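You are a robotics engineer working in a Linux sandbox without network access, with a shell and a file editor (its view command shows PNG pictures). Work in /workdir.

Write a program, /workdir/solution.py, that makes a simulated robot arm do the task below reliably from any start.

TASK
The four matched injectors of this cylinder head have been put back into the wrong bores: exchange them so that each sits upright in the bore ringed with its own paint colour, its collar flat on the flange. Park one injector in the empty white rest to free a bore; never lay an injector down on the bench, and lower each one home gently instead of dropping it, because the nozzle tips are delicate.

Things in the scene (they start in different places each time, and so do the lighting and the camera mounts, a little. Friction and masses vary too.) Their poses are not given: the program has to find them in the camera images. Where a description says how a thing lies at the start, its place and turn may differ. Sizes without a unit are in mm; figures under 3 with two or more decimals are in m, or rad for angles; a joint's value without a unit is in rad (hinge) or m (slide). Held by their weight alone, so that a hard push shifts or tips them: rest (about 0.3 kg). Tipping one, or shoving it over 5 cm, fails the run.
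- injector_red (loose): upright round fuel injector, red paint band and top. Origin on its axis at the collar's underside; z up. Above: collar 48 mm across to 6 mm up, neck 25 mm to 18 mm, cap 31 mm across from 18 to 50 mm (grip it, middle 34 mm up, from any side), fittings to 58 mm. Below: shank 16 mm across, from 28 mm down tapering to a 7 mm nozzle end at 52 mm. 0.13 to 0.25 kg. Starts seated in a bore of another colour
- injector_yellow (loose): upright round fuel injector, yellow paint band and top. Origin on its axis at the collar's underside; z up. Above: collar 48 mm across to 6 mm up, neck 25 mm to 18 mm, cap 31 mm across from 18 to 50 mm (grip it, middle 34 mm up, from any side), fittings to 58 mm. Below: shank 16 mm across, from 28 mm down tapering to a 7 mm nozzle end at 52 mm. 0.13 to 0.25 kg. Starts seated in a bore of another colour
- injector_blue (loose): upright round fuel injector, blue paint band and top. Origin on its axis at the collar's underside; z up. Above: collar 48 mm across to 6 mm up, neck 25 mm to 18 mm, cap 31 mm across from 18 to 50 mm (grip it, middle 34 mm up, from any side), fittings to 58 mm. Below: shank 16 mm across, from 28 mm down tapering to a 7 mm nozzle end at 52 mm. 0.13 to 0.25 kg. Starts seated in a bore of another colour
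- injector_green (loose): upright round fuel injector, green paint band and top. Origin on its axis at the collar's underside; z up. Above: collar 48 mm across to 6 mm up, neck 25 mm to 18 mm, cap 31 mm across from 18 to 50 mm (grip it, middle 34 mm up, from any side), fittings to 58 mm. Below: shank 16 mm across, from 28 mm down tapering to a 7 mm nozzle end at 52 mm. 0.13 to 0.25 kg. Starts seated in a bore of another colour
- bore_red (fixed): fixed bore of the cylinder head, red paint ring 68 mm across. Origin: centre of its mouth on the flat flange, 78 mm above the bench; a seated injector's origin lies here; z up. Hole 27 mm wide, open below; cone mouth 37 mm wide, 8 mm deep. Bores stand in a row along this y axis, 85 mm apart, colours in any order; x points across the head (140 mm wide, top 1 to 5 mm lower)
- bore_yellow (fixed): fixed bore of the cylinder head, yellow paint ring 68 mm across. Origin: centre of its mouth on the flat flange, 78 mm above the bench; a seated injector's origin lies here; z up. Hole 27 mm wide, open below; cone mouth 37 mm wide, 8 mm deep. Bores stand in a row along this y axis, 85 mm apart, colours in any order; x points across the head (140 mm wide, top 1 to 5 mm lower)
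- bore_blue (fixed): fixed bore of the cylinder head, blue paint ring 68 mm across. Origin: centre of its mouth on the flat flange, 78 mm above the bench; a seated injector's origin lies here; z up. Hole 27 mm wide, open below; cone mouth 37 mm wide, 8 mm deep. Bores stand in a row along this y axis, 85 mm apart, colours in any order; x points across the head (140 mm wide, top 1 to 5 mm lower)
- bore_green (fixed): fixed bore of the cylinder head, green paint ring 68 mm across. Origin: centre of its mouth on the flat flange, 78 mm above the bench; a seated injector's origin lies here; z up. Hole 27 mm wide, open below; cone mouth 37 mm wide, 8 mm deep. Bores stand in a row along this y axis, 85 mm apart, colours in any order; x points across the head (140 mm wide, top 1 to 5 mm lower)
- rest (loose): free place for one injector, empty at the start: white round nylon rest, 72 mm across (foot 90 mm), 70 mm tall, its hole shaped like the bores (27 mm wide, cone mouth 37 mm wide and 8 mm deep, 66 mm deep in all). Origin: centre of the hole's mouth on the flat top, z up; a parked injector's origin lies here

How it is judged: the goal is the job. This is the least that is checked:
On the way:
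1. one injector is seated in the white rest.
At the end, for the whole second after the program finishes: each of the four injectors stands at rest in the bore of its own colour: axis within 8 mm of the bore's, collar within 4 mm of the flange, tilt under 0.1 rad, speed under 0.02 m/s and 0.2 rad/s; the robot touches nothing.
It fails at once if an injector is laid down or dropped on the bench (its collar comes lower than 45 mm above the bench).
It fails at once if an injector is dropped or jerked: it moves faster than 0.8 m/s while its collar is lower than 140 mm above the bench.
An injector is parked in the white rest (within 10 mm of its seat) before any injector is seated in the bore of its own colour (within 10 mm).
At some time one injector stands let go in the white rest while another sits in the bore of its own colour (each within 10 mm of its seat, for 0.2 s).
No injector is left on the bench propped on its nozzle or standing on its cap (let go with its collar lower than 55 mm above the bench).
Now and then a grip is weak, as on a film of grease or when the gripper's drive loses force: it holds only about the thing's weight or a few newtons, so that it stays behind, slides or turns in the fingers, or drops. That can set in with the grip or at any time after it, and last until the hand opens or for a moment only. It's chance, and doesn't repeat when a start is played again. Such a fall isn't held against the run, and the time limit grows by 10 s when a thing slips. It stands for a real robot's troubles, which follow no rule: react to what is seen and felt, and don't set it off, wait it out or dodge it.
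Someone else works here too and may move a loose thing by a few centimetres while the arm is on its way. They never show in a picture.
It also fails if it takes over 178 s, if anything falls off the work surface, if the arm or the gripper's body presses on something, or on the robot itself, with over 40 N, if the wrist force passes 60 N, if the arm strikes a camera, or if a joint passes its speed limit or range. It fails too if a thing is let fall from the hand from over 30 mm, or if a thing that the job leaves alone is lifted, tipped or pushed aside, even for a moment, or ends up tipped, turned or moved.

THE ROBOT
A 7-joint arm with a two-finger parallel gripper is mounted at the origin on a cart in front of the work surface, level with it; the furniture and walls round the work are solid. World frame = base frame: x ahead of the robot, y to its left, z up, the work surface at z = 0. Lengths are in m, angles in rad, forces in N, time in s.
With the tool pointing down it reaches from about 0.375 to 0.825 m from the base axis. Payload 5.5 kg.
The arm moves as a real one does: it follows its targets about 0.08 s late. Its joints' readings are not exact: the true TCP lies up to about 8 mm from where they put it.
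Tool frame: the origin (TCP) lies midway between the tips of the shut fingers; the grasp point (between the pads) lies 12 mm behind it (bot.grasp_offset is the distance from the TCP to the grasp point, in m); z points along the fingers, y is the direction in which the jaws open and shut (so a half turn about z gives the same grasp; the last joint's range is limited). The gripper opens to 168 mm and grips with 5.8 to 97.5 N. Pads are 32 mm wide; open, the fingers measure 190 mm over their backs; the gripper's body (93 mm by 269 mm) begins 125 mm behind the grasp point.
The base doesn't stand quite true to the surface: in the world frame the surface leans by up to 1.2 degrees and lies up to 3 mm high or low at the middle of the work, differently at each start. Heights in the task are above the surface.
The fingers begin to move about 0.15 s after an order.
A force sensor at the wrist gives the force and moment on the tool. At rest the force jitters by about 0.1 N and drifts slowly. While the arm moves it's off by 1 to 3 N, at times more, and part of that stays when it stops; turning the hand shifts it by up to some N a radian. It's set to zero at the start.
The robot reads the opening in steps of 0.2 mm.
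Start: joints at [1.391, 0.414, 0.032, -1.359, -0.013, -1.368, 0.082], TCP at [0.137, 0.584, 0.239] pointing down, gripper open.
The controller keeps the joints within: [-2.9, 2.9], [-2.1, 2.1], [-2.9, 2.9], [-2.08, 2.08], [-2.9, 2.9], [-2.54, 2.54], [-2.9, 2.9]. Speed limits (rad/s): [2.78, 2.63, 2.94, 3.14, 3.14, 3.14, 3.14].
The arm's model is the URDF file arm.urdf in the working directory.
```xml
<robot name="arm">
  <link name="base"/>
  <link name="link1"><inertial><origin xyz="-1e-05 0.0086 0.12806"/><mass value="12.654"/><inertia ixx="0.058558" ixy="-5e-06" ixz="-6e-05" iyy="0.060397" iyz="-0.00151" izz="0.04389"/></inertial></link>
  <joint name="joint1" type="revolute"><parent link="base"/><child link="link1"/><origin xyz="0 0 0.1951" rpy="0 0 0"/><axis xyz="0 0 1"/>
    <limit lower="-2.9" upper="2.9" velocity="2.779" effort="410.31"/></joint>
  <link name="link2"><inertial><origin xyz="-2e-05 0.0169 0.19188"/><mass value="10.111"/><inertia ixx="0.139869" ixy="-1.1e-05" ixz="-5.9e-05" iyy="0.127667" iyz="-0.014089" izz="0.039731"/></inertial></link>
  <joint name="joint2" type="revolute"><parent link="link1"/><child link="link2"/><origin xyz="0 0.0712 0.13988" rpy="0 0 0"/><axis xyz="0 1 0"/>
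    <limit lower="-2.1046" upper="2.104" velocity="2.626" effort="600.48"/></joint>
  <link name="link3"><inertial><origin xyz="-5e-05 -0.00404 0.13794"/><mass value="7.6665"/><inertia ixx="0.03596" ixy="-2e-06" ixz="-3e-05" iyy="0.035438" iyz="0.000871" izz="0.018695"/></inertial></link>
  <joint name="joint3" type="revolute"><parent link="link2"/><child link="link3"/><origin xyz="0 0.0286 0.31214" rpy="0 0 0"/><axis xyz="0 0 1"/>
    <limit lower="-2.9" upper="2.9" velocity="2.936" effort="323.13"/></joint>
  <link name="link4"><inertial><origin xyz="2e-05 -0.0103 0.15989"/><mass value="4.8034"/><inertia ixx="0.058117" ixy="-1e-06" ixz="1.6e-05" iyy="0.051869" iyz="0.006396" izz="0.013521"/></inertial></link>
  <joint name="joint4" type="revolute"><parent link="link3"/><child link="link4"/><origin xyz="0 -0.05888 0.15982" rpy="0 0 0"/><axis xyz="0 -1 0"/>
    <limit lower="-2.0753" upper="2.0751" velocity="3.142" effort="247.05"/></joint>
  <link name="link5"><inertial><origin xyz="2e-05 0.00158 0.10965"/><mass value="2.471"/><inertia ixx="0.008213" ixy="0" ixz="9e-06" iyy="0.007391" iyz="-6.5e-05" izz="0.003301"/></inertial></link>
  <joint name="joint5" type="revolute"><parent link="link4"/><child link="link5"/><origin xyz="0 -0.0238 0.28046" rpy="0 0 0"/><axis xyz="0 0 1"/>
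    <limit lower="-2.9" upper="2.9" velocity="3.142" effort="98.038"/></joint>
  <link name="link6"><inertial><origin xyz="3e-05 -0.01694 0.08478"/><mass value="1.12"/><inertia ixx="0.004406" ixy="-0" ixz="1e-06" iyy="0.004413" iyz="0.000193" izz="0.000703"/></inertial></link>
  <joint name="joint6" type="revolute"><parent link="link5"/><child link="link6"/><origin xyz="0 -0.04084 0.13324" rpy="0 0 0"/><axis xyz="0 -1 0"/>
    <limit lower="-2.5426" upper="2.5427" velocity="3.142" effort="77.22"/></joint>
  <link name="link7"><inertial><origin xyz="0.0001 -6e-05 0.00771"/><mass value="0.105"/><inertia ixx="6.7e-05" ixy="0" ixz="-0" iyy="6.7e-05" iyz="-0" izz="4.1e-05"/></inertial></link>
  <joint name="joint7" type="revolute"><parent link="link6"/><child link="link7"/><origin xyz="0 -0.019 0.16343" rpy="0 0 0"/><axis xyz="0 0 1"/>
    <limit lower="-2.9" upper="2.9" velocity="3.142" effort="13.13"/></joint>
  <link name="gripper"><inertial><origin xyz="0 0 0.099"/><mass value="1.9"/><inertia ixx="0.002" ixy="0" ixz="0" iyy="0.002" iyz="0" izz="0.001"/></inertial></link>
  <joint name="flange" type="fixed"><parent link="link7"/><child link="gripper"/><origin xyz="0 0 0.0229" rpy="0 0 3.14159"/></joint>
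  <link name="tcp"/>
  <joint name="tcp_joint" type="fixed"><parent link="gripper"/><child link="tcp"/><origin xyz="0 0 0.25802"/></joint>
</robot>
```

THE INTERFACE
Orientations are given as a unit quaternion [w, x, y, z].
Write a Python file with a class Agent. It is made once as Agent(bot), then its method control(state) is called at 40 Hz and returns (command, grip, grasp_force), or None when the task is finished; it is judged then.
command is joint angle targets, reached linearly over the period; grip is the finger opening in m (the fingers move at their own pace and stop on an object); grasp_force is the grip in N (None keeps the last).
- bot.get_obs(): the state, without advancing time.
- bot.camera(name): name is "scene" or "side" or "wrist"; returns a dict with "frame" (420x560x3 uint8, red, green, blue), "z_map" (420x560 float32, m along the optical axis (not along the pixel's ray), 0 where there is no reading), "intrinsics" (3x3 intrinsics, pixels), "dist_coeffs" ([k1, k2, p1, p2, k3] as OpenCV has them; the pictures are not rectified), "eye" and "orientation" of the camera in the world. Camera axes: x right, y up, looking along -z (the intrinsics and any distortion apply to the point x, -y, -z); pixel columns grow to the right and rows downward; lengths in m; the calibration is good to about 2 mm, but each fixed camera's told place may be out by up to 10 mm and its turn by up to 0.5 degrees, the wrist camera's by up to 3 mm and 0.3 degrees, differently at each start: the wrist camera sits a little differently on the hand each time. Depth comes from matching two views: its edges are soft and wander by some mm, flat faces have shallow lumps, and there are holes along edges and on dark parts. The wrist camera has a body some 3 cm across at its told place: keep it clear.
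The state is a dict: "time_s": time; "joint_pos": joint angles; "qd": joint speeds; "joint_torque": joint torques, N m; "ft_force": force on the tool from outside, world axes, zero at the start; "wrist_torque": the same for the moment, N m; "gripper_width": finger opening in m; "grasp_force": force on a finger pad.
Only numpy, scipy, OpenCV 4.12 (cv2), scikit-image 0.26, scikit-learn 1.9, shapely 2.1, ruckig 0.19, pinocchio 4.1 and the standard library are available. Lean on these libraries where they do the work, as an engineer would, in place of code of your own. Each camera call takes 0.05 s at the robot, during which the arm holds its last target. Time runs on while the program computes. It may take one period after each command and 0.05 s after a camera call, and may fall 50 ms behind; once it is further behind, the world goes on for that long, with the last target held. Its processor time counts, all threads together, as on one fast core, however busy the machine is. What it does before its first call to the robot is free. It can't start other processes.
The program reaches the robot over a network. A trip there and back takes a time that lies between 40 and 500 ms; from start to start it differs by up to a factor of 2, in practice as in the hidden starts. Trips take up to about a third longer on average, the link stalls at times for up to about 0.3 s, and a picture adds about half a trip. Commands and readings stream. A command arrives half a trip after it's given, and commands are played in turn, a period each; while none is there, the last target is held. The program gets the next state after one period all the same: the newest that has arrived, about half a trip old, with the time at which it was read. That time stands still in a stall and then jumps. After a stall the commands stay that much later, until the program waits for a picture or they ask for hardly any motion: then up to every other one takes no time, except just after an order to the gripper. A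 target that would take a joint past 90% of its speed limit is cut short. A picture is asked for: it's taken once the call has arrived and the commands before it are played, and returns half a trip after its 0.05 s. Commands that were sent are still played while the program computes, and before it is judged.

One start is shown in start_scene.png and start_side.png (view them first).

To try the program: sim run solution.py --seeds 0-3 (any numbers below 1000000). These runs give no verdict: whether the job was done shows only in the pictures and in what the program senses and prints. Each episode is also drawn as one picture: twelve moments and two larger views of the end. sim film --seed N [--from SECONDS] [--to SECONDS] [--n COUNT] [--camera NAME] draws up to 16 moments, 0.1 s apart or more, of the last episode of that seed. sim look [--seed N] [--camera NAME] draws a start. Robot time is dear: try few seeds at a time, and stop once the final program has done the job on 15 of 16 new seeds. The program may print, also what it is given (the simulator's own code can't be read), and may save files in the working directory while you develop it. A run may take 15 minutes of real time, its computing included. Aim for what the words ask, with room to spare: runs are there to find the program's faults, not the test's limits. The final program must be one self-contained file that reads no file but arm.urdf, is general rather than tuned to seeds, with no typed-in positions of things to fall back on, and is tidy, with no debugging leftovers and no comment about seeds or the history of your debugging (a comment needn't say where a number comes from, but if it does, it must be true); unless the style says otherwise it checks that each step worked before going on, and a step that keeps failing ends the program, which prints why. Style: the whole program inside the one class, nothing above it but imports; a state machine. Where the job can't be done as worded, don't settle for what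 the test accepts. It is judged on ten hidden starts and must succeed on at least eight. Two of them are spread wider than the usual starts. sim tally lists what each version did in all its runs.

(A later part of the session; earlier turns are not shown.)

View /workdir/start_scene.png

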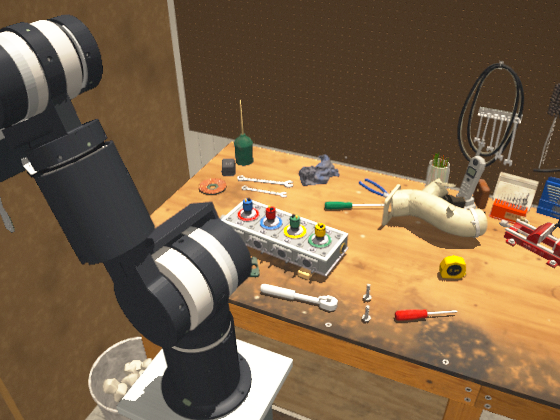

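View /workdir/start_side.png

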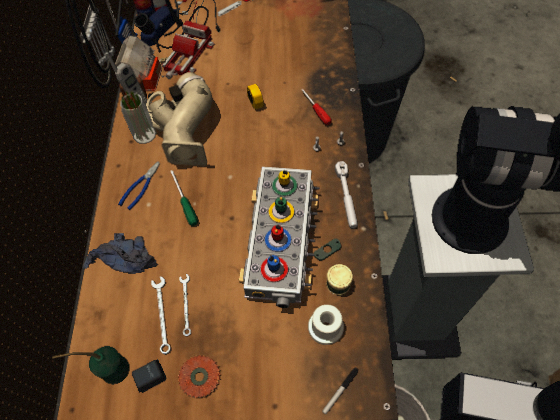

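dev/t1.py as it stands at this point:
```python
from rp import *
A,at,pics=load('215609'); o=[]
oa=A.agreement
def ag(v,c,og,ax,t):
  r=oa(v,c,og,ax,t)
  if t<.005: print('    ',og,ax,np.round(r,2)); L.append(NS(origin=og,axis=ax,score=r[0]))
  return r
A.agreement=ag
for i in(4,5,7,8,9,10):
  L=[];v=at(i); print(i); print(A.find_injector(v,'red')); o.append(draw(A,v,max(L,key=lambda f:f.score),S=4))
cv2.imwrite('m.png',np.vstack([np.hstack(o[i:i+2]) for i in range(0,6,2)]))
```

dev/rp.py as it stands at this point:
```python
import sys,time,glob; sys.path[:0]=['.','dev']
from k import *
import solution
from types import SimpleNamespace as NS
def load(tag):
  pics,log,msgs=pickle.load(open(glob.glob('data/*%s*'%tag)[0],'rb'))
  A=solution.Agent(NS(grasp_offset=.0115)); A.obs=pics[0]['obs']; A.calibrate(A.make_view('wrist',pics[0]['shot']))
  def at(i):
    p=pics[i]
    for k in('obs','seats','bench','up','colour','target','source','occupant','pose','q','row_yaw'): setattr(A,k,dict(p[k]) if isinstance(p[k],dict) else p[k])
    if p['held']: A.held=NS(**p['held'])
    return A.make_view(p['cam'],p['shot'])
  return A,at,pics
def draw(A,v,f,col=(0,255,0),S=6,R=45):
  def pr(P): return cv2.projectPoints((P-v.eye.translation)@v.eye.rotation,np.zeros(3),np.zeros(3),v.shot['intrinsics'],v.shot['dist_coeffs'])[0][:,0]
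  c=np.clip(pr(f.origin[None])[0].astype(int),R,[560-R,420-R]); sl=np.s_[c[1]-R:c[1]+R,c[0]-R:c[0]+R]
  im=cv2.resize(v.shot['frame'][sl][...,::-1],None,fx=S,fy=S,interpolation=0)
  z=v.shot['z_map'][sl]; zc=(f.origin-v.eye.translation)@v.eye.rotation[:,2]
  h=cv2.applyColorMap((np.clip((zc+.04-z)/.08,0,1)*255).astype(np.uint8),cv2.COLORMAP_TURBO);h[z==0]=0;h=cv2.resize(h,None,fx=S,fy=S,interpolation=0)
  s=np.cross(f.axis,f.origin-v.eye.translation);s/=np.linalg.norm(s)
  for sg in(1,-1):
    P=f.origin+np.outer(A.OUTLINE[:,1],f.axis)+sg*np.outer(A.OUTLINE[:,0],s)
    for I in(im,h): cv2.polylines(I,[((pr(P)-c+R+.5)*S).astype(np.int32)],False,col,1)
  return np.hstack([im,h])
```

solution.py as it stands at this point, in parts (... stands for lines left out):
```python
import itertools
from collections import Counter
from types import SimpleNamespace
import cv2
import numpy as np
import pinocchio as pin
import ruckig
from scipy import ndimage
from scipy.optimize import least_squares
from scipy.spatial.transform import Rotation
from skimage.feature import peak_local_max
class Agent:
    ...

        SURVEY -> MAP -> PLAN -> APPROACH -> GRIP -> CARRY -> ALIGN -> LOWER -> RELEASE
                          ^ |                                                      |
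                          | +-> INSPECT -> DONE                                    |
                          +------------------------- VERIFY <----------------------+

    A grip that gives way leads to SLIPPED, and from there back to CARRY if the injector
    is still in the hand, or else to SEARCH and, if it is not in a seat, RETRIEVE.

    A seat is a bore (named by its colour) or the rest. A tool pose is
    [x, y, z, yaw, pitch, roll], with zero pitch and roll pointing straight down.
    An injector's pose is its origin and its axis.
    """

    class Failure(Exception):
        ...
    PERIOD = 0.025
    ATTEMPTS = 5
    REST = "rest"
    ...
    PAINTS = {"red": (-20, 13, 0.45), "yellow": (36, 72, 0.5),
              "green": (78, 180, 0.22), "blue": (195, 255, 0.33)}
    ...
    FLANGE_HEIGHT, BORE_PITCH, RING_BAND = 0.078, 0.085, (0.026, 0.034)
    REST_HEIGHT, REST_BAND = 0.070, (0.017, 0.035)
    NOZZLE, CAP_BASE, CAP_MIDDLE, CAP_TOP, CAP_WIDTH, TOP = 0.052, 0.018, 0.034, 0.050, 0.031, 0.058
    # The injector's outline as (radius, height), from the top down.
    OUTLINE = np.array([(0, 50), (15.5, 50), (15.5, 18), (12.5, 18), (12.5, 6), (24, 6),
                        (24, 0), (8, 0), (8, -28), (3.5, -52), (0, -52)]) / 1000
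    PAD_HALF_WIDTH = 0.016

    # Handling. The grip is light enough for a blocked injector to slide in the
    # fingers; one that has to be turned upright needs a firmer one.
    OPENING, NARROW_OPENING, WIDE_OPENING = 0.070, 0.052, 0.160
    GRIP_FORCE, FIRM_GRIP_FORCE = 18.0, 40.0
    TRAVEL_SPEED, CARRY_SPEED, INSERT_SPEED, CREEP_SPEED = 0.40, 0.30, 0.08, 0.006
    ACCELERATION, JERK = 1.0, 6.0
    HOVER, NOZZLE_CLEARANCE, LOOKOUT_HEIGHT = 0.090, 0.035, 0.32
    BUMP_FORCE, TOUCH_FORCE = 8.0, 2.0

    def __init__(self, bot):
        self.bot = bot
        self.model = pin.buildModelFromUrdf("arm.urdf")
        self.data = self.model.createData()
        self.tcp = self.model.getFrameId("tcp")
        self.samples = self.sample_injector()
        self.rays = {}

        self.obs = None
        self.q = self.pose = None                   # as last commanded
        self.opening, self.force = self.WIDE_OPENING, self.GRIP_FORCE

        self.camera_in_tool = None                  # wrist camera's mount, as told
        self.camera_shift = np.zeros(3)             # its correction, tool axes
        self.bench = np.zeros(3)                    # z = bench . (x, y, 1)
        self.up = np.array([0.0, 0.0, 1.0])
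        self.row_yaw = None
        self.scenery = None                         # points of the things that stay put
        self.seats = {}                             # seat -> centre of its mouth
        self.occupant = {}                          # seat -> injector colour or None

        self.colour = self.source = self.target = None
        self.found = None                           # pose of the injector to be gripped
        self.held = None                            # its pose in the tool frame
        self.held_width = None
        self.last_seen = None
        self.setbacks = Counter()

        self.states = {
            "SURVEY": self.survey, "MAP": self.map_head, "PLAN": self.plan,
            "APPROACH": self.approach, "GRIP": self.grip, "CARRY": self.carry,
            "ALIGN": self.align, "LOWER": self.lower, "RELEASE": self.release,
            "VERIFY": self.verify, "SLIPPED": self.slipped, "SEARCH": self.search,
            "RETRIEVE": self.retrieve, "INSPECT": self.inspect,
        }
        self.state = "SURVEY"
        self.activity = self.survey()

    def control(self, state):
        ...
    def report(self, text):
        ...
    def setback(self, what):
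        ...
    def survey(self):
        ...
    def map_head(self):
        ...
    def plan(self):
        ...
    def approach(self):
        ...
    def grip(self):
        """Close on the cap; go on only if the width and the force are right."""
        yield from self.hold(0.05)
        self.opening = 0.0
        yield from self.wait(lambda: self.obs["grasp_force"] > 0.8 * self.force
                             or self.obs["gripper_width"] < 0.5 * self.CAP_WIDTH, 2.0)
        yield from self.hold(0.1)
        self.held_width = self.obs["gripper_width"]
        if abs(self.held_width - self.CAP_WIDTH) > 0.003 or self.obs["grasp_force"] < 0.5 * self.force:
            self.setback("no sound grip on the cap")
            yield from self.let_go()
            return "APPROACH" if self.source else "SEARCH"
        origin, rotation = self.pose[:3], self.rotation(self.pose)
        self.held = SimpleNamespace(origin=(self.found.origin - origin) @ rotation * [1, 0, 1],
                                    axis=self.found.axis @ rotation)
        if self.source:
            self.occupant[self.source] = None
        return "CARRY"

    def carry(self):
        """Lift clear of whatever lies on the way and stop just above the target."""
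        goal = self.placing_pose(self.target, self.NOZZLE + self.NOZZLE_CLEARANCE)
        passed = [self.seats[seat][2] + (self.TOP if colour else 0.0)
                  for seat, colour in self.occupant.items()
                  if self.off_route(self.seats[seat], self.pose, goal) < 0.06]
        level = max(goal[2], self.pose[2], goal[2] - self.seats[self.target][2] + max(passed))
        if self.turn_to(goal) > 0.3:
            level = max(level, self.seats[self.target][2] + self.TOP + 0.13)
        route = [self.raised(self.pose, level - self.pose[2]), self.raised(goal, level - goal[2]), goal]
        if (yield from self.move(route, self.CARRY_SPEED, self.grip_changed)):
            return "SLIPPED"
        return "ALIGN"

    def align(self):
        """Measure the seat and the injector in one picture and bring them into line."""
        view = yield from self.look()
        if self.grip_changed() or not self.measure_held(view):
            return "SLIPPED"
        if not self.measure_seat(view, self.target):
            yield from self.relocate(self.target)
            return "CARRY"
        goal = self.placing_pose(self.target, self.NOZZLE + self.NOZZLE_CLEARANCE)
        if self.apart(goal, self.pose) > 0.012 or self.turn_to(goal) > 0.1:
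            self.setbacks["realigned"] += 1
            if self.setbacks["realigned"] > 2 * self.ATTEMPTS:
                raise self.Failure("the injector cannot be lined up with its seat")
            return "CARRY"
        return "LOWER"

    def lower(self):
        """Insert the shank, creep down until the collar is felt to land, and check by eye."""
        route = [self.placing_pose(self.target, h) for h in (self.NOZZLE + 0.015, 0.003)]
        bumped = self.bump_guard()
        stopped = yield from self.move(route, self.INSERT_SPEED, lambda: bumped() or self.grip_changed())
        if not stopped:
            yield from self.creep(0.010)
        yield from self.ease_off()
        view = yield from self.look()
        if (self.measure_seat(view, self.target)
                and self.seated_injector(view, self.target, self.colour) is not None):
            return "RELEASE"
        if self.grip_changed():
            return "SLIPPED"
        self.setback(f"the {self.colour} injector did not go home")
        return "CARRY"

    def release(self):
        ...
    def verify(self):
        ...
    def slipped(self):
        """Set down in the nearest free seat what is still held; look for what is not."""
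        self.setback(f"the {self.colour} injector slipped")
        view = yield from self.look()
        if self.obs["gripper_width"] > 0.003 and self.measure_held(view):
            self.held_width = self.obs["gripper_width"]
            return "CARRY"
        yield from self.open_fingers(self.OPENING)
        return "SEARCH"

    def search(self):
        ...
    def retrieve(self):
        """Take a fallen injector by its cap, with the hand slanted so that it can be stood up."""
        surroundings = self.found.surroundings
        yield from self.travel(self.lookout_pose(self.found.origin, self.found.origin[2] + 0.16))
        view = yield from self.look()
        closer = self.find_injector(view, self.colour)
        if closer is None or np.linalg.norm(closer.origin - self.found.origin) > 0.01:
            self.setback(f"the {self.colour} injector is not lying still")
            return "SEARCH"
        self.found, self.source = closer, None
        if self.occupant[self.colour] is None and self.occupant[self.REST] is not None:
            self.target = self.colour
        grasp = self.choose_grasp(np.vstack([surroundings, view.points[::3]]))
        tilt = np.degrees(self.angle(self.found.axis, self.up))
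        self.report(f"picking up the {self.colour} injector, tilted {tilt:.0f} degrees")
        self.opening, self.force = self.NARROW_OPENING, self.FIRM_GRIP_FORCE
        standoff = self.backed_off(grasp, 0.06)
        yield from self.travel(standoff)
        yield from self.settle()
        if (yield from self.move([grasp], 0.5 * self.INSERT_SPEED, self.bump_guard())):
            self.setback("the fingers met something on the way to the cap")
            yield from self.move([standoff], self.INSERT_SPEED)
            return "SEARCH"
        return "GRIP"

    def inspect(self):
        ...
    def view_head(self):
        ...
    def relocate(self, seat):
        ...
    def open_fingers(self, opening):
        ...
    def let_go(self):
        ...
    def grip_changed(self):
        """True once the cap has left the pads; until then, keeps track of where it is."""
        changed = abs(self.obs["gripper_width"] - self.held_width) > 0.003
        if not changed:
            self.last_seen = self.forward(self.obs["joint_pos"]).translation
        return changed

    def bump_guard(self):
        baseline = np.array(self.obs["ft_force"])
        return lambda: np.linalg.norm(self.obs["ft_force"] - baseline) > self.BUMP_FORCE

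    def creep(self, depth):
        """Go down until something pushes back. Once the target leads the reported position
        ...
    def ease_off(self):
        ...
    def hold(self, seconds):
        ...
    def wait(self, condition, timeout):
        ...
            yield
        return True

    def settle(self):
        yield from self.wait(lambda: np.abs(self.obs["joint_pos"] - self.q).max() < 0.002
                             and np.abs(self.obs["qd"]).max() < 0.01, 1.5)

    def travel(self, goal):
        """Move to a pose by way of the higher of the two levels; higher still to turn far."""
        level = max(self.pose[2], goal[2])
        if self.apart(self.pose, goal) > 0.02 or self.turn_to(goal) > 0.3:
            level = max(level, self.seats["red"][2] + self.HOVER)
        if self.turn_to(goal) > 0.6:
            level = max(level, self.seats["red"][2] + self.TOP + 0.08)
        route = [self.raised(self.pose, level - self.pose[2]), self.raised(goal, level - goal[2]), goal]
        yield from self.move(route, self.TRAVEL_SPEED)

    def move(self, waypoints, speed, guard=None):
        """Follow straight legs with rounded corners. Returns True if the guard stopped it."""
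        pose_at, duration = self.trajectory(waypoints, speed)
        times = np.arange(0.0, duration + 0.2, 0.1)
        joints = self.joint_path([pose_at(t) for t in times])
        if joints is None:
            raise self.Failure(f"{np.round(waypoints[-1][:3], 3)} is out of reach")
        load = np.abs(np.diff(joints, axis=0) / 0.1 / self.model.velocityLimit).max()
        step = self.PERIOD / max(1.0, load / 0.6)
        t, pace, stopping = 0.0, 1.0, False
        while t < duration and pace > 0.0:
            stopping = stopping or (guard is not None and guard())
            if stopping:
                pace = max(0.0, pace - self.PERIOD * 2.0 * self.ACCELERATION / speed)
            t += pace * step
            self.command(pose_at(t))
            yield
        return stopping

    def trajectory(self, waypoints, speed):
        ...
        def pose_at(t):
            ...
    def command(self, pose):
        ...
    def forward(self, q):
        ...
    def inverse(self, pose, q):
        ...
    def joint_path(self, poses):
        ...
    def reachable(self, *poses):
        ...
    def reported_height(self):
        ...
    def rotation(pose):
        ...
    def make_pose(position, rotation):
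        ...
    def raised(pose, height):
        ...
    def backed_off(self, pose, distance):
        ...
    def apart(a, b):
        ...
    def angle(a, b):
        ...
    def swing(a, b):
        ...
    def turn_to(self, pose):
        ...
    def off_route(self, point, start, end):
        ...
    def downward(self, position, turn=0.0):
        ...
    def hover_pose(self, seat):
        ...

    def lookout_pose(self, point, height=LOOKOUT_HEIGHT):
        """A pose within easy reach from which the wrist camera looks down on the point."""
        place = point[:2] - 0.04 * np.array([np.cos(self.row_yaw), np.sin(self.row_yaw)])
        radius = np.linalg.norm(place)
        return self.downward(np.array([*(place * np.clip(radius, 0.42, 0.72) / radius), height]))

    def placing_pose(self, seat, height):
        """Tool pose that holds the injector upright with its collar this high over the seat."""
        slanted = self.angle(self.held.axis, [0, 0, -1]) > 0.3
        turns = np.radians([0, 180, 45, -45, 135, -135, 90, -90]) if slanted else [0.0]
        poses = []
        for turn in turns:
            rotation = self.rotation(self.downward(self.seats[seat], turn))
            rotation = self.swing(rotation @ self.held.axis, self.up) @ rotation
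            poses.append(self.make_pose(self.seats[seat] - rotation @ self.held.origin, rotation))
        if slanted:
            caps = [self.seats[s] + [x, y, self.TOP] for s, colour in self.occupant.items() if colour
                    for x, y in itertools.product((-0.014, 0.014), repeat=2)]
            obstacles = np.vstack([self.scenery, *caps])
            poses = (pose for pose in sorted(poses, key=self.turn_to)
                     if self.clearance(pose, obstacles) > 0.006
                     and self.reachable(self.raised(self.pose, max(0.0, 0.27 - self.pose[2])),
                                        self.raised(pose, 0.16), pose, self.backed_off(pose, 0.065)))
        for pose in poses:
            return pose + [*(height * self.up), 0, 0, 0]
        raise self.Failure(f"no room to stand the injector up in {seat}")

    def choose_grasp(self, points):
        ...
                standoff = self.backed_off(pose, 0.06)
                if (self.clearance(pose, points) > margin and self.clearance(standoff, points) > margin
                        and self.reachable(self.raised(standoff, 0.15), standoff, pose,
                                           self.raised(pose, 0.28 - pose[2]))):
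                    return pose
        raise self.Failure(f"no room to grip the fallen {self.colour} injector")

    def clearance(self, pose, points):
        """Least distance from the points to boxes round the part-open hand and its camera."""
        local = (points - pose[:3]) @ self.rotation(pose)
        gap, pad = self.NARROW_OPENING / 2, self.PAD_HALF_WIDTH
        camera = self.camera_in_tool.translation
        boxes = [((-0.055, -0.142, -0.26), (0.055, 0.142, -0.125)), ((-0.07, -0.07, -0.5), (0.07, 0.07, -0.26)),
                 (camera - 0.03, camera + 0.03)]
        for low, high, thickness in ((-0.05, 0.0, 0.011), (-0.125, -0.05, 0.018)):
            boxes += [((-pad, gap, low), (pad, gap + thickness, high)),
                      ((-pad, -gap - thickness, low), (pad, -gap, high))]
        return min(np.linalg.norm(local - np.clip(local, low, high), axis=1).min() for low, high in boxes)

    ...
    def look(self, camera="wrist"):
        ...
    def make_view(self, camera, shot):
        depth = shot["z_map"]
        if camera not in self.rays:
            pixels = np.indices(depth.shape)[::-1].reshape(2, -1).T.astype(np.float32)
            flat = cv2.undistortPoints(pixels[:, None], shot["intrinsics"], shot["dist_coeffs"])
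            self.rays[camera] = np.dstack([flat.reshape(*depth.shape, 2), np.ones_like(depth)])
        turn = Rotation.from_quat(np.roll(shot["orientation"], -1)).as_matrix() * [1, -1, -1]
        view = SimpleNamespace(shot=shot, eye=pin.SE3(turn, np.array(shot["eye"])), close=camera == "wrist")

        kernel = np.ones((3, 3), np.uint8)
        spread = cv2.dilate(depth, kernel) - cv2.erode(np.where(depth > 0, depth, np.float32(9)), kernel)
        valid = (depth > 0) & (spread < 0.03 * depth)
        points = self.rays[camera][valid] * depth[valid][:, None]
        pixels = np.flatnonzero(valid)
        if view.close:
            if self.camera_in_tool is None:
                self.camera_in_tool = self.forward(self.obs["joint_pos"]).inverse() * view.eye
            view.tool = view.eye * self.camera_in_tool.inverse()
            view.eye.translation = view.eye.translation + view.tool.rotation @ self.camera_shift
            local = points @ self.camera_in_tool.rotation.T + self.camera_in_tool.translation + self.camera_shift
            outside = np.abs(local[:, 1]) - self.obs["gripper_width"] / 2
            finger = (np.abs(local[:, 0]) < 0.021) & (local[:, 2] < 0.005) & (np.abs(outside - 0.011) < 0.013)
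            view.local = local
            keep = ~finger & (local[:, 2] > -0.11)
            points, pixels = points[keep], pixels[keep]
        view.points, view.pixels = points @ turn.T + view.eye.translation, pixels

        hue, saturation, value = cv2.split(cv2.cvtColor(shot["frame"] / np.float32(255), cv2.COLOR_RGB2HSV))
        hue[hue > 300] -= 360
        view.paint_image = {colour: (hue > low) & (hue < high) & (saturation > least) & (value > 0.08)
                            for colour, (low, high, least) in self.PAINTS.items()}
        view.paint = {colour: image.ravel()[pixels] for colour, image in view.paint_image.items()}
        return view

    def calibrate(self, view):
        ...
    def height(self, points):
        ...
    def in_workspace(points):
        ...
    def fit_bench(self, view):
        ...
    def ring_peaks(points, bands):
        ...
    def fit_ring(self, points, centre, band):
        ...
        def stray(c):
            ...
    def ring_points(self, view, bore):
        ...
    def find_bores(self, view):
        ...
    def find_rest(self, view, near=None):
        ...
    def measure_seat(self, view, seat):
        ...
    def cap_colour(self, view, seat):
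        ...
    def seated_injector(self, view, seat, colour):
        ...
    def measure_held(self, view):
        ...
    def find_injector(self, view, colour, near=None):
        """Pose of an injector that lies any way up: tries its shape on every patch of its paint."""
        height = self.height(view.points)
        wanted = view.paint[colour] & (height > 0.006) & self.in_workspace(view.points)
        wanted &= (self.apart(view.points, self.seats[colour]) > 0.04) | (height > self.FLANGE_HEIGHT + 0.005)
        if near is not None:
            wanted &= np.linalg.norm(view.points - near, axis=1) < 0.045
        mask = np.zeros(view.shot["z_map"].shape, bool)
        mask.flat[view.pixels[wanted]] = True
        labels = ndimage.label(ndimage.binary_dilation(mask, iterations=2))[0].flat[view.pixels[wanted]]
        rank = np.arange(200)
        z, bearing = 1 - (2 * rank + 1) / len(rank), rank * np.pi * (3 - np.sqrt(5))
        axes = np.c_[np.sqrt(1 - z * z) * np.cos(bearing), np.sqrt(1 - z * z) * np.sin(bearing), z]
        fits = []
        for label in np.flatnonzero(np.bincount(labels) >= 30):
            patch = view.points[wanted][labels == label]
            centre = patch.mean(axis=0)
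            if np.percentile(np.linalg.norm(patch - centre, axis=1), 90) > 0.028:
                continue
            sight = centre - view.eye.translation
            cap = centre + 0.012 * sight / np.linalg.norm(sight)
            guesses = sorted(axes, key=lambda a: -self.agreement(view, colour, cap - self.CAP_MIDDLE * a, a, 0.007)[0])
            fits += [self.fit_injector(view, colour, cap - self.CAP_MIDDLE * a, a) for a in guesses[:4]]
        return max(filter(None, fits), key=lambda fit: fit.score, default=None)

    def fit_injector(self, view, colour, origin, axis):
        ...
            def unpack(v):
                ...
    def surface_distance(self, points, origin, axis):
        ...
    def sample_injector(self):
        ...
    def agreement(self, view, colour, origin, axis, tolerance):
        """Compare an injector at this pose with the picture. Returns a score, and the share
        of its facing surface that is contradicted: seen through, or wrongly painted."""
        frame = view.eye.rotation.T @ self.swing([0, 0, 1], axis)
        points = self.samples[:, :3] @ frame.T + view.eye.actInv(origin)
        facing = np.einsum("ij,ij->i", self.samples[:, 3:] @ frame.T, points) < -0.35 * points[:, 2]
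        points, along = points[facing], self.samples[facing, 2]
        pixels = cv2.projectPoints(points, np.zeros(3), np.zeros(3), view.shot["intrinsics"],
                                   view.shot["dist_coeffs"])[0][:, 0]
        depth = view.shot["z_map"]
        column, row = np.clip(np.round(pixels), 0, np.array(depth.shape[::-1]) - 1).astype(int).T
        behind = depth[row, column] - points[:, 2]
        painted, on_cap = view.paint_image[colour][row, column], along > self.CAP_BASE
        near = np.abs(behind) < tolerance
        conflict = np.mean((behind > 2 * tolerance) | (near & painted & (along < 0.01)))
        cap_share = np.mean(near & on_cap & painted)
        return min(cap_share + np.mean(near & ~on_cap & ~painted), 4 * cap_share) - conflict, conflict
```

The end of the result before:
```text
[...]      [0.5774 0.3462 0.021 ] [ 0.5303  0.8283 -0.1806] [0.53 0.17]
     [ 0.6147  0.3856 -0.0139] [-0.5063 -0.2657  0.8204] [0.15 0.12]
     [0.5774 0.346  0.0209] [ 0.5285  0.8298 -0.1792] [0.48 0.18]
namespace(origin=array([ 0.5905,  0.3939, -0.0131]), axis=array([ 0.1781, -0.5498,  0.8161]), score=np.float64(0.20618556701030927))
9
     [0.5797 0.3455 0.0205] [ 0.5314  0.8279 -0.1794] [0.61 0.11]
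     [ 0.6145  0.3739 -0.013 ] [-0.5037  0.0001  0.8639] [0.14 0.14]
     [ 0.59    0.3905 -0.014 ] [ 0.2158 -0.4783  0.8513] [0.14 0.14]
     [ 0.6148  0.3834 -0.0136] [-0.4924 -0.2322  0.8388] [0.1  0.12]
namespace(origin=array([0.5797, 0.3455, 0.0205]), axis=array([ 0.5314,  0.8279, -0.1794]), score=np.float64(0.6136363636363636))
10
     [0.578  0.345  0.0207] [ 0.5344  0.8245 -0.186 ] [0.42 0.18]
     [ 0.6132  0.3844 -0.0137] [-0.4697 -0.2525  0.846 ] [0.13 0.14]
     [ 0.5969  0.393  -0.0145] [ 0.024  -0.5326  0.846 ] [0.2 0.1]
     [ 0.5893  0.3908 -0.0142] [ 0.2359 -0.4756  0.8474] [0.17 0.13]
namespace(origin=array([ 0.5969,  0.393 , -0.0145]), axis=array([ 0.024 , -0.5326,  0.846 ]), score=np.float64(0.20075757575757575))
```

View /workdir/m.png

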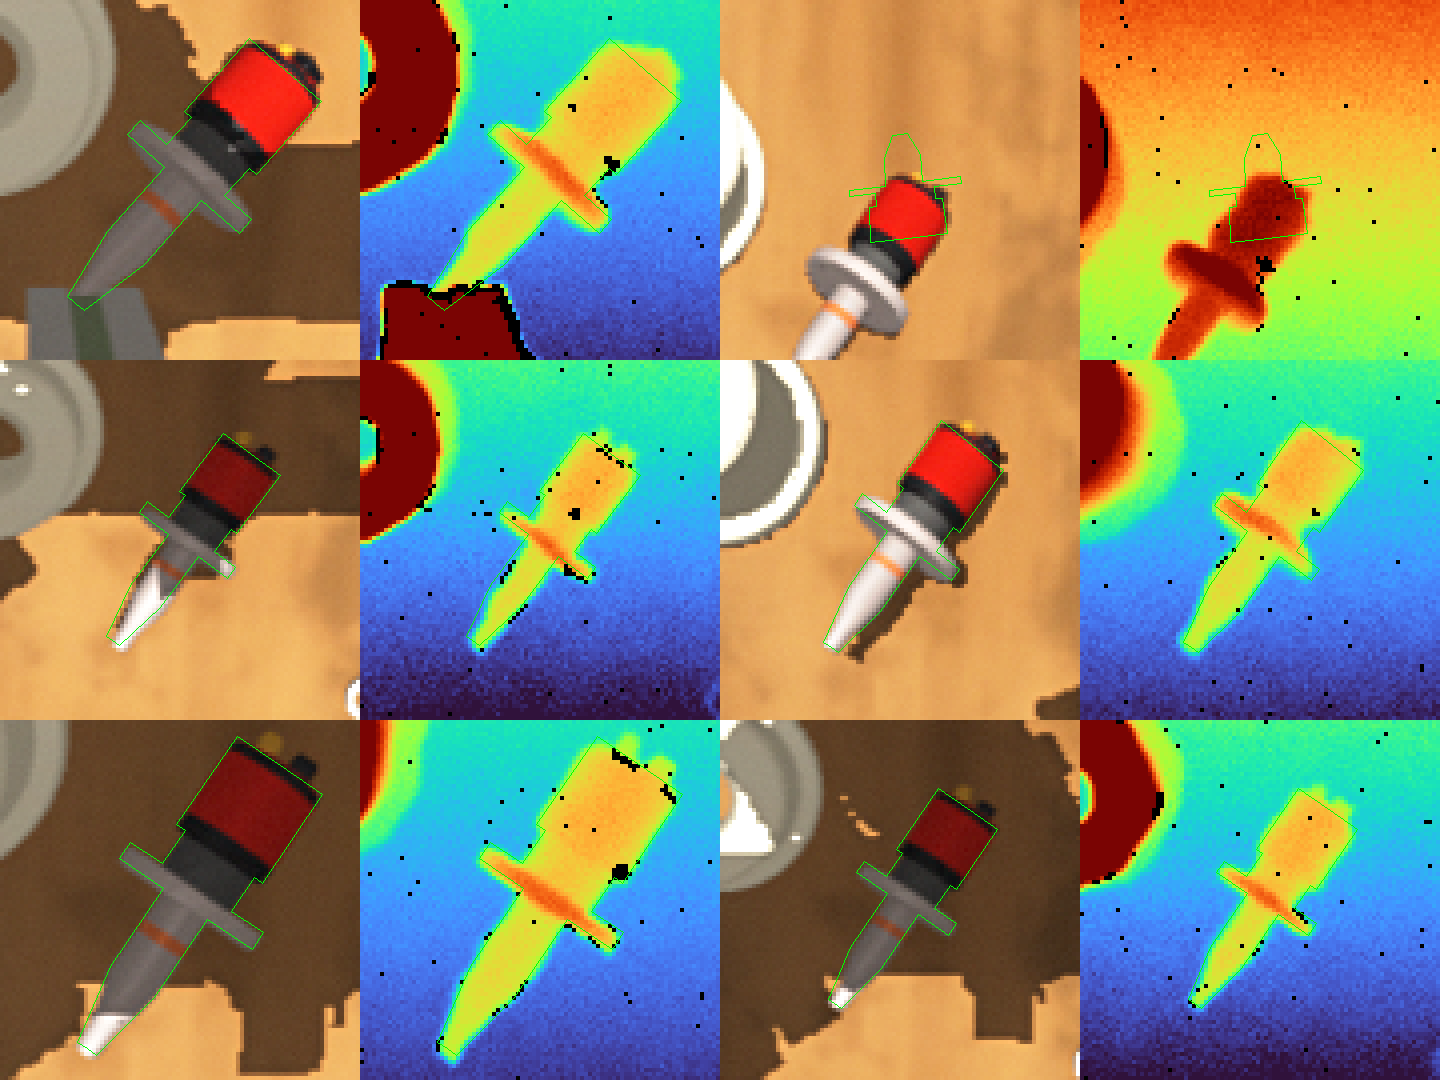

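```bash
cd /workdir; python3 - <<'E'
s=open('solution.py').read()
s=s.replace("""        spread = cv2.dilate(depth, kernel) - cv2.erode(np.where(depth > 0, depth, np.float32(9)), kernel)
        valid = (depth > 0) & (spread < 0.03 * depth)
""","""        view.nearest = cv2.erode(np.where(depth > 0, depth, np.float32(9)), kernel)
        valid = (depth > 0) & (cv2.dilate(depth, kernel) - view.nearest < 0.03 * depth)
""")
a=s.index("        frame = view.eye.rotation.T @ self.swing")
s=s[:a]+'''        if self.height(origin) < 0.012 or self.height(origin - self.NOZZLE * axis) < -0.01:
            return -1.0, 1.0
        frame = view.eye.rotation.T @ self.swing([0, 0, 1], axis)
        points = self.samples[:, :3] @ frame.T + view.eye.actInv(origin)
        facing = np.einsum("ij,ij->i", self.samples[:, 3:] @ frame.T, points) < -0.35 * points[:, 2]
        points, along = points[facing], self.samples[facing, 2]
        pixels = cv2.projectPoints(points, np.zeros(3), np.zeros(3), view.shot["intrinsics"],
                                   view.shot["dist_coeffs"])[0][:, 0]
        depth = view.shot["z_map"]
        column, row = np.clip(np.round(pixels), 0, np.array(depth.shape[::-1]) - 1).astype(int).T
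        near = np.abs(depth[row, column] - points[:, 2]) < tolerance
        seen_through = (depth[row, column] > 0) & (view.nearest[row, column] > points[:, 2] + 2 * tolerance)
        painted, on_cap = view.paint_image[colour][row, column], along > self.CAP_BASE
        conflict = np.mean(seen_through | (near & painted & (along < 0.01)))
        cap_share = np.mean(near & on_cap & painted)
        return min(cap_share + np.mean(near & ~on_cap & ~painted), 4 * cap_share) - conflict, conflict
'''
s=s.replace("for a in guesses[:4]]\n        return max(filter(None, fits), key=lambda fit: fit.score, default=None)",
"for a in guesses[:5]]\n        convincing = [fit for fit in fits if fit is not None and (near is not None or fit.score > 0.3)]\n        return max(convincing, key=lambda fit: fit.score, default=None)")
open('solution.py','w').write(s)
E
python3 dev/t1.py
cat > dev/t2.py <<'E'
from rp import *
A,at,pics=load('215609')
v0=at(8); v=at(9); A.found=A.find_injector(v,'red'); A.scenery=v0.points[A.apart(v0.points,A.seats['rest'])>.06][::12]
t=time.process_time(); g=A.choose_grasp(np.vstack([v0.points[::3],v.points[::3]])); print(g,time.process_time()-t)
E
python3 dev/t2.py
```

```text
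4
     [0.5643 0.3555 0.02  ] [ 0.6394  0.7482 -0.1773] [0.71 0.  ]
     [0.5646 0.3557 0.02  ] [ 0.6354  0.7511 -0.1791] [0.69 0.01]
     [0.5647 0.3559 0.0199] [ 0.6392  0.748  -0.1787] [0.71 0.  ]
     [0.5647 0.3559 0.0199] [ 0.6392  0.748  -0.1787] [0.71 0.  ]
     [0.5645 0.3557 0.02  ] [ 0.6375  0.749  -0.1804] [0.69 0.01]
namespace(origin=array([0.5643, 0.3555, 0.02  ]), axis=array([ 0.6394,  0.7482, -0.1773]), score=np.float64(0.7142857142857143))
5
     [0.5767 0.3454 0.0197] [ 0.5292  0.8306 -0.1732] [0.62 0.  ]
     [0.5767 0.3453 0.0196] [ 0.526   0.8336 -0.1687] [0.64 0.01]
     [0.5766 0.3453 0.0197] [ 0.5271  0.8318 -0.1742] [0.63 0.  ]
     [0.5766 0.3453 0.0197] [ 0.5272  0.8317 -0.1742] [0.63 0.  ]
     [0.5916 0.3409 0.0078] [0.0549 0.9756 0.2126] [-1.  1.]
namespace(origin=array([0.5767, 0.3453, 0.0196]), axis=array([ 0.526 ,  0.8336, -0.1687]), score=np.float64(0.642570281124498))
7
     [0.5784 0.3452 0.0206] [ 0.565   0.806  -0.1768] [0.46 0.08]
     [0.5737 0.3489 0.0167] [ 0.7206  0.6917 -0.0479] [0.11 0.29]
     [0.5787 0.3449 0.0204] [ 0.552   0.8161 -0.1712] [0.52 0.04]
     [0.591  0.3369 0.0092] [0.0791 0.9753 0.2064] [-1.  1.]
     [0.5789 0.3439 0.0205] [ 0.5384  0.8252 -0.1707] [0.56 0.02]
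namespace(origin=array([0.5789, 0.3439, 0.0205]), axis=array([ 0.5384,  0.8252, -0.1707]), score=np.float64(0.5617977528089887))
8
     [0.5774 0.346  0.0209] [ 0.5285  0.8298 -0.1792] [0.64 0.02]
     [0.5774 0.3462 0.021 ] [ 0.5303  0.8283 -0.1806] [0.67 0.02]
     [0.5671 0.3564 0.0097] [0.8784 0.4179 0.2321] [-1.  1.]
     [0.5776 0.346  0.0208] [ 0.5243  0.8332 -0.1757] [0.66 0.02]
     [0.5774 0.3462 0.0211] [ 0.5334  0.8258 -0.1832] [0.66 0.02]
namespace(origin=array([0.5774, 0.3462, 0.021 ]), axis=array([ 0.5303,  0.8283, -0.1806]), score=np.float64(0.6703910614525139))
9
     [0.5797 0.3455 0.0205] [ 0.5314  0.8279 -0.1794] [0.72 0.01]
     [0.5793 0.3457 0.0199] [ 0.5406  0.8258 -0.1607] [0.71 0.02]
     [0.5799 0.3458 0.0206] [ 0.5242  0.8317 -0.1831] [0.69 0.03]
     [0.5799 0.3456 0.0206] [ 0.5267  0.8302 -0.1825] [0.71 0.02]
     [0.5795 0.3453 0.0206] [ 0.5273  0.8298 -0.1827] [0.73 0.01]
namespace(origin=array([0.5795, 0.3453, 0.0206]), axis=array([ 0.5273,  0.8298, -0.1827]), score=np.float64(0.7329545454545455))
10
     [0.578  0.345  0.0207] [ 0.5344  0.8245 -0.186 ] [0.57 0.03]
     [0.5759 0.3464 0.0192] [ 0.605   0.7843 -0.1372] [0.35 0.14]
     [0.5786 0.3444 0.0206] [ 0.5116  0.8392 -0.1844] [0.62 0.03]
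     [0.5775 0.3447 0.0208] [ 0.5398  0.8212 -0.185 ] [0.58 0.02]
     [0.5776 0.3448 0.0208] [ 0.5387  0.8218 -0.1854] [0.57 0.02]
namespace(origin=array([0.5786, 0.3444, 0.0206]), axis=array([ 0.5116,  0.8392, -0.1844]), score=np.float64(0.6158192090395481))
Traceback (most recent call last):
  File "/workdir/dev/t2.py", line 4, in <module>
    t=time.process_time(); g=A.choose_grasp(np.vstack([v0.points[::3],v.points[::3]])); print(g,time.process_time()-t)
                             ~~~~~~~~~~~~~~^^^^^^^^^^^^^^^^^^^^^^^^^^^^^^^^^^^^^^^^^^^
  File "/workdir/solution.py", line 639, in choose_grasp
    raise self.Failure(f"no room to grip the fallen {self.colour} injector")
solution.Agent.Failure: no room to grip the fallen red injector
```

```bash
cd /workdir; python3 - <<'E'
s=open('solution.py').read()
def rep(a,b):
    global s
    assert s.count(a)==1,a
    s=s.replace(a,b)
def between(a,b,new):
    global s
    i=s.index(a); j=s.index(b,i); s=s[:i]+new+s[j:]
rep("""    is still in the hand, or else to SEARCH and, if it is not in a seat, RETRIEVE.
""","""    is still in the hand, or else to SEARCH. One that has fallen over is picked up in
    RETRIEVE and turned upright in STAND_UP, between ALIGN and LOWER.
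""")
rep("""    # Handling. The grip is light enough for a blocked injector to slide in the
    # fingers; one that has to be turned upright needs a firmer one.
""","""    # Handling. The grip is light, so that a blocked injector slides in the fingers;
    # it is lighter still when the injector has to pivot in them.
""")
rep("GRIP_FORCE, FIRM_GRIP_FORCE = 18.0, 40.0","GRIP_FORCE, PIVOT_GRIP_FORCE = 18.0, 12.0")
rep("""    BUMP_FORCE, TOUCH_FORCE = 8.0, 2.0
""","""    BUMP_FORCE, TOUCH_FORCE = 8.0, 2.0
    # How far the hand may lean while seating, and an injector while entering a bore, rad.
    MAX_LEAN, MAX_ENTRY_TILT = 0.85, 0.6
""")
rep("""        self.held_width = None
""","""        self.held_width = None
        self.heading = 0.0                          # turn of the hand from the row while placing
""")
rep(""""RETRIEVE": self.retrieve, "INSPECT": self.inspect,""",""""RETRIEVE": self.retrieve, "STAND_UP": self.stand_up, "INSPECT": self.inspect,""")
rep("""        if self.source:
            self.occupant[self.source] = None
        return "CARRY"
""","""        if self.source:
            self.occupant[self.source], self.heading = None, 0.0
        else:
            self.choose_bore()
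        return "CARRY"
""")
between("        goal = self.placing_pose(self.target, self.NOZZLE + self.NOZZLE_CLEARANCE)\n        passed",'            return "SLIPPED"',
"        if (yield from self.move(self.carrying_route(), self.CARRY_SPEED, self.grip_changed)):\n")
rep("""        goal = self.placing_pose(self.target, self.NOZZLE + self.NOZZLE_CLEARANCE)
        if self.apart""","""        goal = self.placing_pose(self.NOZZLE + self.NOZZLE_CLEARANCE)
        if self.apart""")
rep("""            return "CARRY"
        return "LOWER"
""","""            return "CARRY"
        return "STAND_UP" if self.slant() > self.MAX_LEAN else "LOWER"

    def stand_up(self):
        \"\"\"Dip the tilted nozzle into the bore and swing the cap over it: the bore's wall
        turns the injector in the fingers. ALIGN then measures how far it has turned.\"\"\"
        self.setback(f"the {self.colour} injector has to be stood up")
        route = self.pivot_route()
        bumped = self.bump_guard(2 * self.BUMP_FORCE)
        yield from self.move([self.raised(route[0], 0.03), *route], 0.5 * self.INSERT_SPEED,
                             lambda: bumped() or self.grip_changed())
        yield from self.move([self.raised(self.pose, 0.05)], self.INSERT_SPEED)
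        self.held = self.pivoted(self.standing_slant())
        return "ALIGN"
""")
rep("self.placing_pose(self.target, h) for h","self.placing_pose(h) for h")
rep('''"""Set down in the nearest free seat what is still held; look for what is not."""''','''"""Carry on if the injector is still between the fingers; else go and look for it."""''')
rep('''"""Take a fallen injector by its cap, with the hand slanted so that it can be stood up."""''','''"""Measure a fallen injector from close by and put the open fingers round its cap."""''')
rep("""        if self.occupant[self.colour] is None and self.occupant[self.REST] is not None:
            self.target = self.colour
""","")
rep("self.NARROW_OPENING, self.FIRM_GRIP_FORCE","self.NARROW_OPENING, self.PIVOT_GRIP_FORCE")
rep("""    def bump_guard(self):""","""    def bump_guard(self, limit=BUMP_FORCE):""")
rep("""- baseline) > self.BUMP_FORCE""","""- baseline) > limit""")
between("    def placing_pose(self","    def clearance(self",'''    def slant(self):
        """Angle between the held injector and the fingers."""
        return self.angle(self.held.axis, [0, 0, -1])

    def standing_slant(self):
        """The slant at which the held injector is to be seated."""
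        return self.slant() if self.slant() <= self.MAX_LEAN else 0.8 * self.MAX_LEAN

    def pivoted(self, slant):
        """The held injector's pose once it has turned about its cap to this slant."""
        hinge = np.cross(self.held.axis, [0, 0, -1])
        turn = Rotation.from_rotvec((self.slant() - slant) * hinge / (np.linalg.norm(hinge) + 1e-9))
        axis = turn.apply(self.held.axis)
        return SimpleNamespace(origin=self.held.origin + self.CAP_MIDDLE * (self.held.axis - axis), axis=axis)

    def nozzle_pose(self, tip, slant, tilt):
        """Tool pose that puts the nozzle's tip at a point, with the injector at this slant
        to the fingers and at this tilt from upright, away from the side the hand leans to."""
        rotation = self.rotation(self.downward(self.seats[self.target], self.heading))
        rotation = self.swing(rotation @ self.pivoted(slant - tilt).axis, self.up) @ rotation
        held = self.pivoted(slant)
        return self.make_pose(tip - rotation @ (held.origin - self.NOZZLE * held.axis), rotation)

    def entry_tilt(self):
        return min(self.slant() - self.standing_slant(), self.MAX_ENTRY_TILT)

    def placing_pose(self, height):
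        """Tool pose with the nozzle on the target's axis, this far above its seated depth."""
        tip = self.seats[self.target] + (height - self.NOZZLE) * self.up
        return self.nozzle_pose(tip, self.slant(), self.entry_tilt())

    def pivot_route(self):
        """From the nozzle just inside the bore to the injector upright against its wall."""
        wall = -self.rotation(self.placing_pose(0.0)) @ self.held.axis * [1, 1, 0]
        wall /= np.linalg.norm(wall)
        stages = np.linspace([0.006, 0.014, self.slant(), self.entry_tilt()],
                             [0.009, 0.018, self.standing_slant(), 0.0], 4)
        return [self.nozzle_pose(self.seats[self.target] + out * wall - depth * self.up, slant, tilt)
                for out, depth, slant, tilt in stages]

    def carrying_route(self):
        """Up, across and down to just above the target. A hand that has to turn far does so
        higher up, pointing straight down."""
        goal = self.placing_pose(self.NOZZLE + self.NOZZLE_CLEARANCE)
        mouth = self.seats[self.target][2]
        passed = [self.seats[seat][2] + (self.TOP if colour else 0.0)
                  for seat, colour in self.occupant.items()
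                  if self.off_route(self.seats[seat], self.pose, goal) < 0.06]
        level = max(self.pose[2], goal[2], goal[2] + max(passed, default=mouth) - mouth)
        across = goal
        if self.turn_to(goal) > 0.6 or self.pose[2] < mouth:
            level = max(level, mouth + self.TOP + 0.12)
            across = goal * [1, 1, 1, 1, 0, 0]
        return [self.raised(self.pose, level - self.pose[2]), self.raised(across, level - goal[2]), goal]

    def choose_bore(self):
        """Pick a free bore, its own if possible, and a heading of the hand that leaves room
        to seat the retrieved injector. The rest is too light to stand it up against."""
        caps = [self.seats[seat] + [x, y, self.TOP] for seat, colour in self.occupant.items() if colour
                for x, y in itertools.product((-0.011, 0.011), repeat=2)]
        obstacles = np.vstack([self.scenery, *caps])
        free = sorted((bore for bore in self.PAINTS if self.occupant[bore] is None), key=lambda b: b != self.colour)
        headings = np.radians([0, 180, 25, -25, 155, -155, 50, -50, 130, -130])
        for margin, self.target, self.heading in itertools.product((0.015, 0.004), free, headings):
            seated = self.nozzle_pose(self.seats[self.target] - self.NOZZLE * self.up, self.standing_slant(), 0.0)
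            low = [*(self.pivot_route() if self.entry_tilt() else []), seated]
            if (all(self.clearance(pose, obstacles, fingers=False) > margin for pose in low)
                    and self.reachable(*self.carrying_route(), *low, self.backed_off(seated, 0.065),
                                       self.raised(seated, 0.13))):
                return
        raise self.Failure(f"no room to stand the {self.colour} injector up")

    def choose_grasp(self, points):
        """A grasp of the fallen injector's cap, from nearly straight above, that keeps the hand
        clear. If it lies flat its nozzle must be on the camera's side, to be seen in ALIGN."""
        origin, axis = self.found.origin, self.found.axis
        cap = origin + self.CAP_MIDDLE * axis
        points = points[self.apart(points, cap) < 0.3]
        points = points[np.unique(np.round(points / 0.005), axis=0, return_index=True)[1]]
        points = points[self.surface_distance(points, origin, axis) > 0.005]
        points = points[np.linalg.norm(points - origin - self.CAP_TOP * axis, axis=1) > 0.018]
        level = np.cross(self.up, axis)
        level /= np.linalg.norm(level)
        lying = self.angle(axis, self.up) > self.MAX_LEAN
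        twists = (0, 0.2, -0.2, 0.35, -0.35) if lying else (0, np.pi)
        options = []
        for lean, roll, twist, lift in itertools.product(
                (0.4, 0.2, 0.0), (0, 0.25, -0.25, 0.5, -0.5), twists, (0, 0.003, 0.006)):
            down = np.column_stack([np.cross(level, -self.up), level, -self.up])
            rotation = (Rotation.from_rotvec(roll * axis) * Rotation.from_rotvec(lean * level)
                        * Rotation.from_rotvec(twist * self.up)).as_matrix() @ down
            pose = self.make_pose(cap + lift * self.up + self.bot.grasp_offset * rotation[:, 2], rotation)
            options.append((0.4 - lean + abs(roll) + 2 * abs(twist) * lying + 30 * lift, pose))
        options.sort(key=lambda option: option[0])
        for margin in (0.004, 0.0015):
            for _, pose in options:
                standoff = self.backed_off(pose, 0.06)
                if (self.clearance(pose, points) > margin and self.clearance(standoff, points) > margin
                        and self.reachable(*self.route_to(standoff), pose, self.raised(pose, 0.27 - pose[2]))):
                    return pose
        raise self.Failure(f"no room to grip the fallen {self.colour} injector")

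''')
rep("def clearance(self, pose, points):","def clearance(self, pose, points, fingers=True):")
rep("""        boxes = [((-0.055, -0.142, -0.26), (0.055, 0.142, -0.125)), ((-0.07, -0.07, -0.5), (0.07, 0.07, -0.26)),
                 (camera - 0.03, camera + 0.03)]
        for low, high, thickness in ((-0.05, 0.0, 0.011), (-0.125, -0.05, 0.018)):
""","""        boxes = [((-0.047, -0.135, -0.26), (0.047, 0.135, -0.135)), ((-0.07, -0.07, -0.5), (0.07, 0.07, -0.26)),
                 (camera - 0.02, camera + 0.02)]
        for low, high, thickness in ((-0.05, 0.0, 0.011), (-0.135, -0.05, 0.018)) if fingers else ():
""")
between("    def travel(self","    def move(self",'''    def travel(self, goal):
        yield from self.move(self.route_to(goal), self.TRAVEL_SPEED)

    def route_to(self, goal):
        """Up, across and down, clear of the injectors; higher still if the hand turns far."""
        level, flange = max(self.pose[2], goal[2]), max(centre[2] for centre in self.seats.values())
        if self.apart(self.pose, goal) > 0.02 or self.turn_to(goal) > 0.3:
            level = max(level, flange + self.HOVER)
        if self.turn_to(goal) > 0.6:
            level = max(level, flange + self.TOP + 0.06)
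        return [self.raised(self.pose, level - self.pose[2]), self.raised(goal, level - goal[2]), goal]

''')
open('solution.py','w').write(s)
E
cat > dev/t2.py <<'E'
from rp import *
A,at,pics=load('215609')
v=at(2); A.scenery=v.points[np.all([A.apart(v.points,p)>.05 for p in A.seats.values()],axis=0)][::12]
v0=at(8); v=at(9); f=A.find_injector(v,'red'); P=np.vstack([v0.points[::3],v.points[::3]]); P=P[A.surface_distance(P,f.origin,f.axis)>.012]
p0,q0=A.pose,A.q
for h in range(0,360,20):
  A.pose,A.q=p0,q0
  A.found=NS(origin=f.origin,axis=Rot.from_rotvec(A.up*np.radians(h)).apply(f.axis))
  t=time.process_time()
  try:
    g=A.choose_grasp(P); t1=time.process_time()-t
    for p in np.linspace(A.pose,g,30): A.command(p)
    R=A.rotation(g); A.held=NS(origin=(A.found.origin-g[:3])@R,axis=A.found.axis@R)
    A.choose_bore(); print(h,g,A.held.axis,A.target,A.heading,round(t1,2),round(time.process_time()-t,2))
  except A.Failure as e: print(h,e)
print(A.seats[A.target]);print(np.array(A.pivot_route()))
E
python3 dev/t2.py
```

```text
0 [ 0.5963  0.3716  0.0091 -2.1369 -0.1903  0.0008] [-1.     -0.     -0.0066] blue 0.0 0.1 0.12
20 [ 0.5863  0.3758  0.0061 -1.7885 -0.1912  0.0041] [-1.     -0.     -0.0066] blue 0.0 0.1 0.12
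40 [ 0.5724  0.3782  0.0092 -1.6806 -0.0456 -0.2344] [-0.9618  0.195   0.1922] blue 0.0 0.65 0.67
60 [ 0.5652  0.373   0.006  -0.7348 -0.1869 -0.0595] [-0.9394 -0.3429 -0.0066] blue 0.0 1.11 1.12
80 [ 0.5567  0.3663  0.0089 -0.5384 -0.197  -0.0304] [-0.98   -0.1987 -0.0066] blue 0.0 0.21 0.23
100 [ 0.5509  0.3573  0.0058 -0.3933 -0.2024  0.0096] [-1.     -0.     -0.0066] blue 0.0 0.07 0.09
120 [ 0.5463  0.3468  0.0084 -0.3923 -0.0024  0.0094] [-0.9219  0.3365  0.1922] blue 0.0 0.55 0.56
140 [ 0.5469  0.3379  0.0087  0.5483 -0.0631  0.243 ] [-0.9618 -0.195   0.1922] blue 0.0 1.36 1.38
160 [ 0.555   0.3264  0.0085  0.6553 -0.2094  0.0027] [-1.     -0.     -0.0066] blue 0.0 0.1 0.12
180 [ 0.5641  0.321   0.0092  1.0052 -0.4097 -0.0008] [-0.9787 -0.     -0.2051] blue 0.0 0.08 0.09
200 [ 0.5734  0.3172  0.0093  1.3557 -0.4088 -0.0044] [-0.9787 -0.     -0.2051] blue 0.0 0.09 0.1
220 [ 0.5834  0.3167  0.0093  1.7059 -0.4069 -0.0074] [-0.9787  0.     -0.2051] blue 0.0 0.09 0.1
240 [ 0.593   0.3198  0.0094  2.0558 -0.4042 -0.0096] [-0.9787 -0.     -0.2051] blue 0.0 0.08 0.1
260 [ 0.6009  0.3259  0.0095  2.4052 -0.4009 -0.0105] [-0.9787 -0.     -0.2051] blue 0.0 0.07 0.09
280 [ 0.6063  0.3344  0.0096  2.7542 -0.3975 -0.0102] [-0.9787  0.     -0.2051] blue 0.0 0.09 0.1
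300 [ 0.6107  0.3441  0.006   3.1009 -0.1945 -0.0082] [-1.      0.     -0.0066] blue 0.0 0.11 0.13
320 [ 0.6114  0.3555  0.0059  3.4483  0.0079 -0.0056] [-0.9813  0.      0.1922] blue 0.0 0.16 0.18
340 [ 0.6042  0.3643  0.0091 -2.1294 -0.178  -0.0685] [-0.9394 -0.3429 -0.0066] blue 0.0 0.56 0.58
[ 0.6176 -0.0333  0.0738]
[[ 0.6031 -0.078   0.1261  1.8199  0.8756  0.4471]
 [ 0.6081 -0.0624  0.1328  1.7669  0.794   0.3753]
 [ 0.6136 -0.0454  0.1363  1.7257  0.7102  0.3146]
 [ 0.6192 -0.0277  0.1366  1.6935  0.6249  0.2621]]
```

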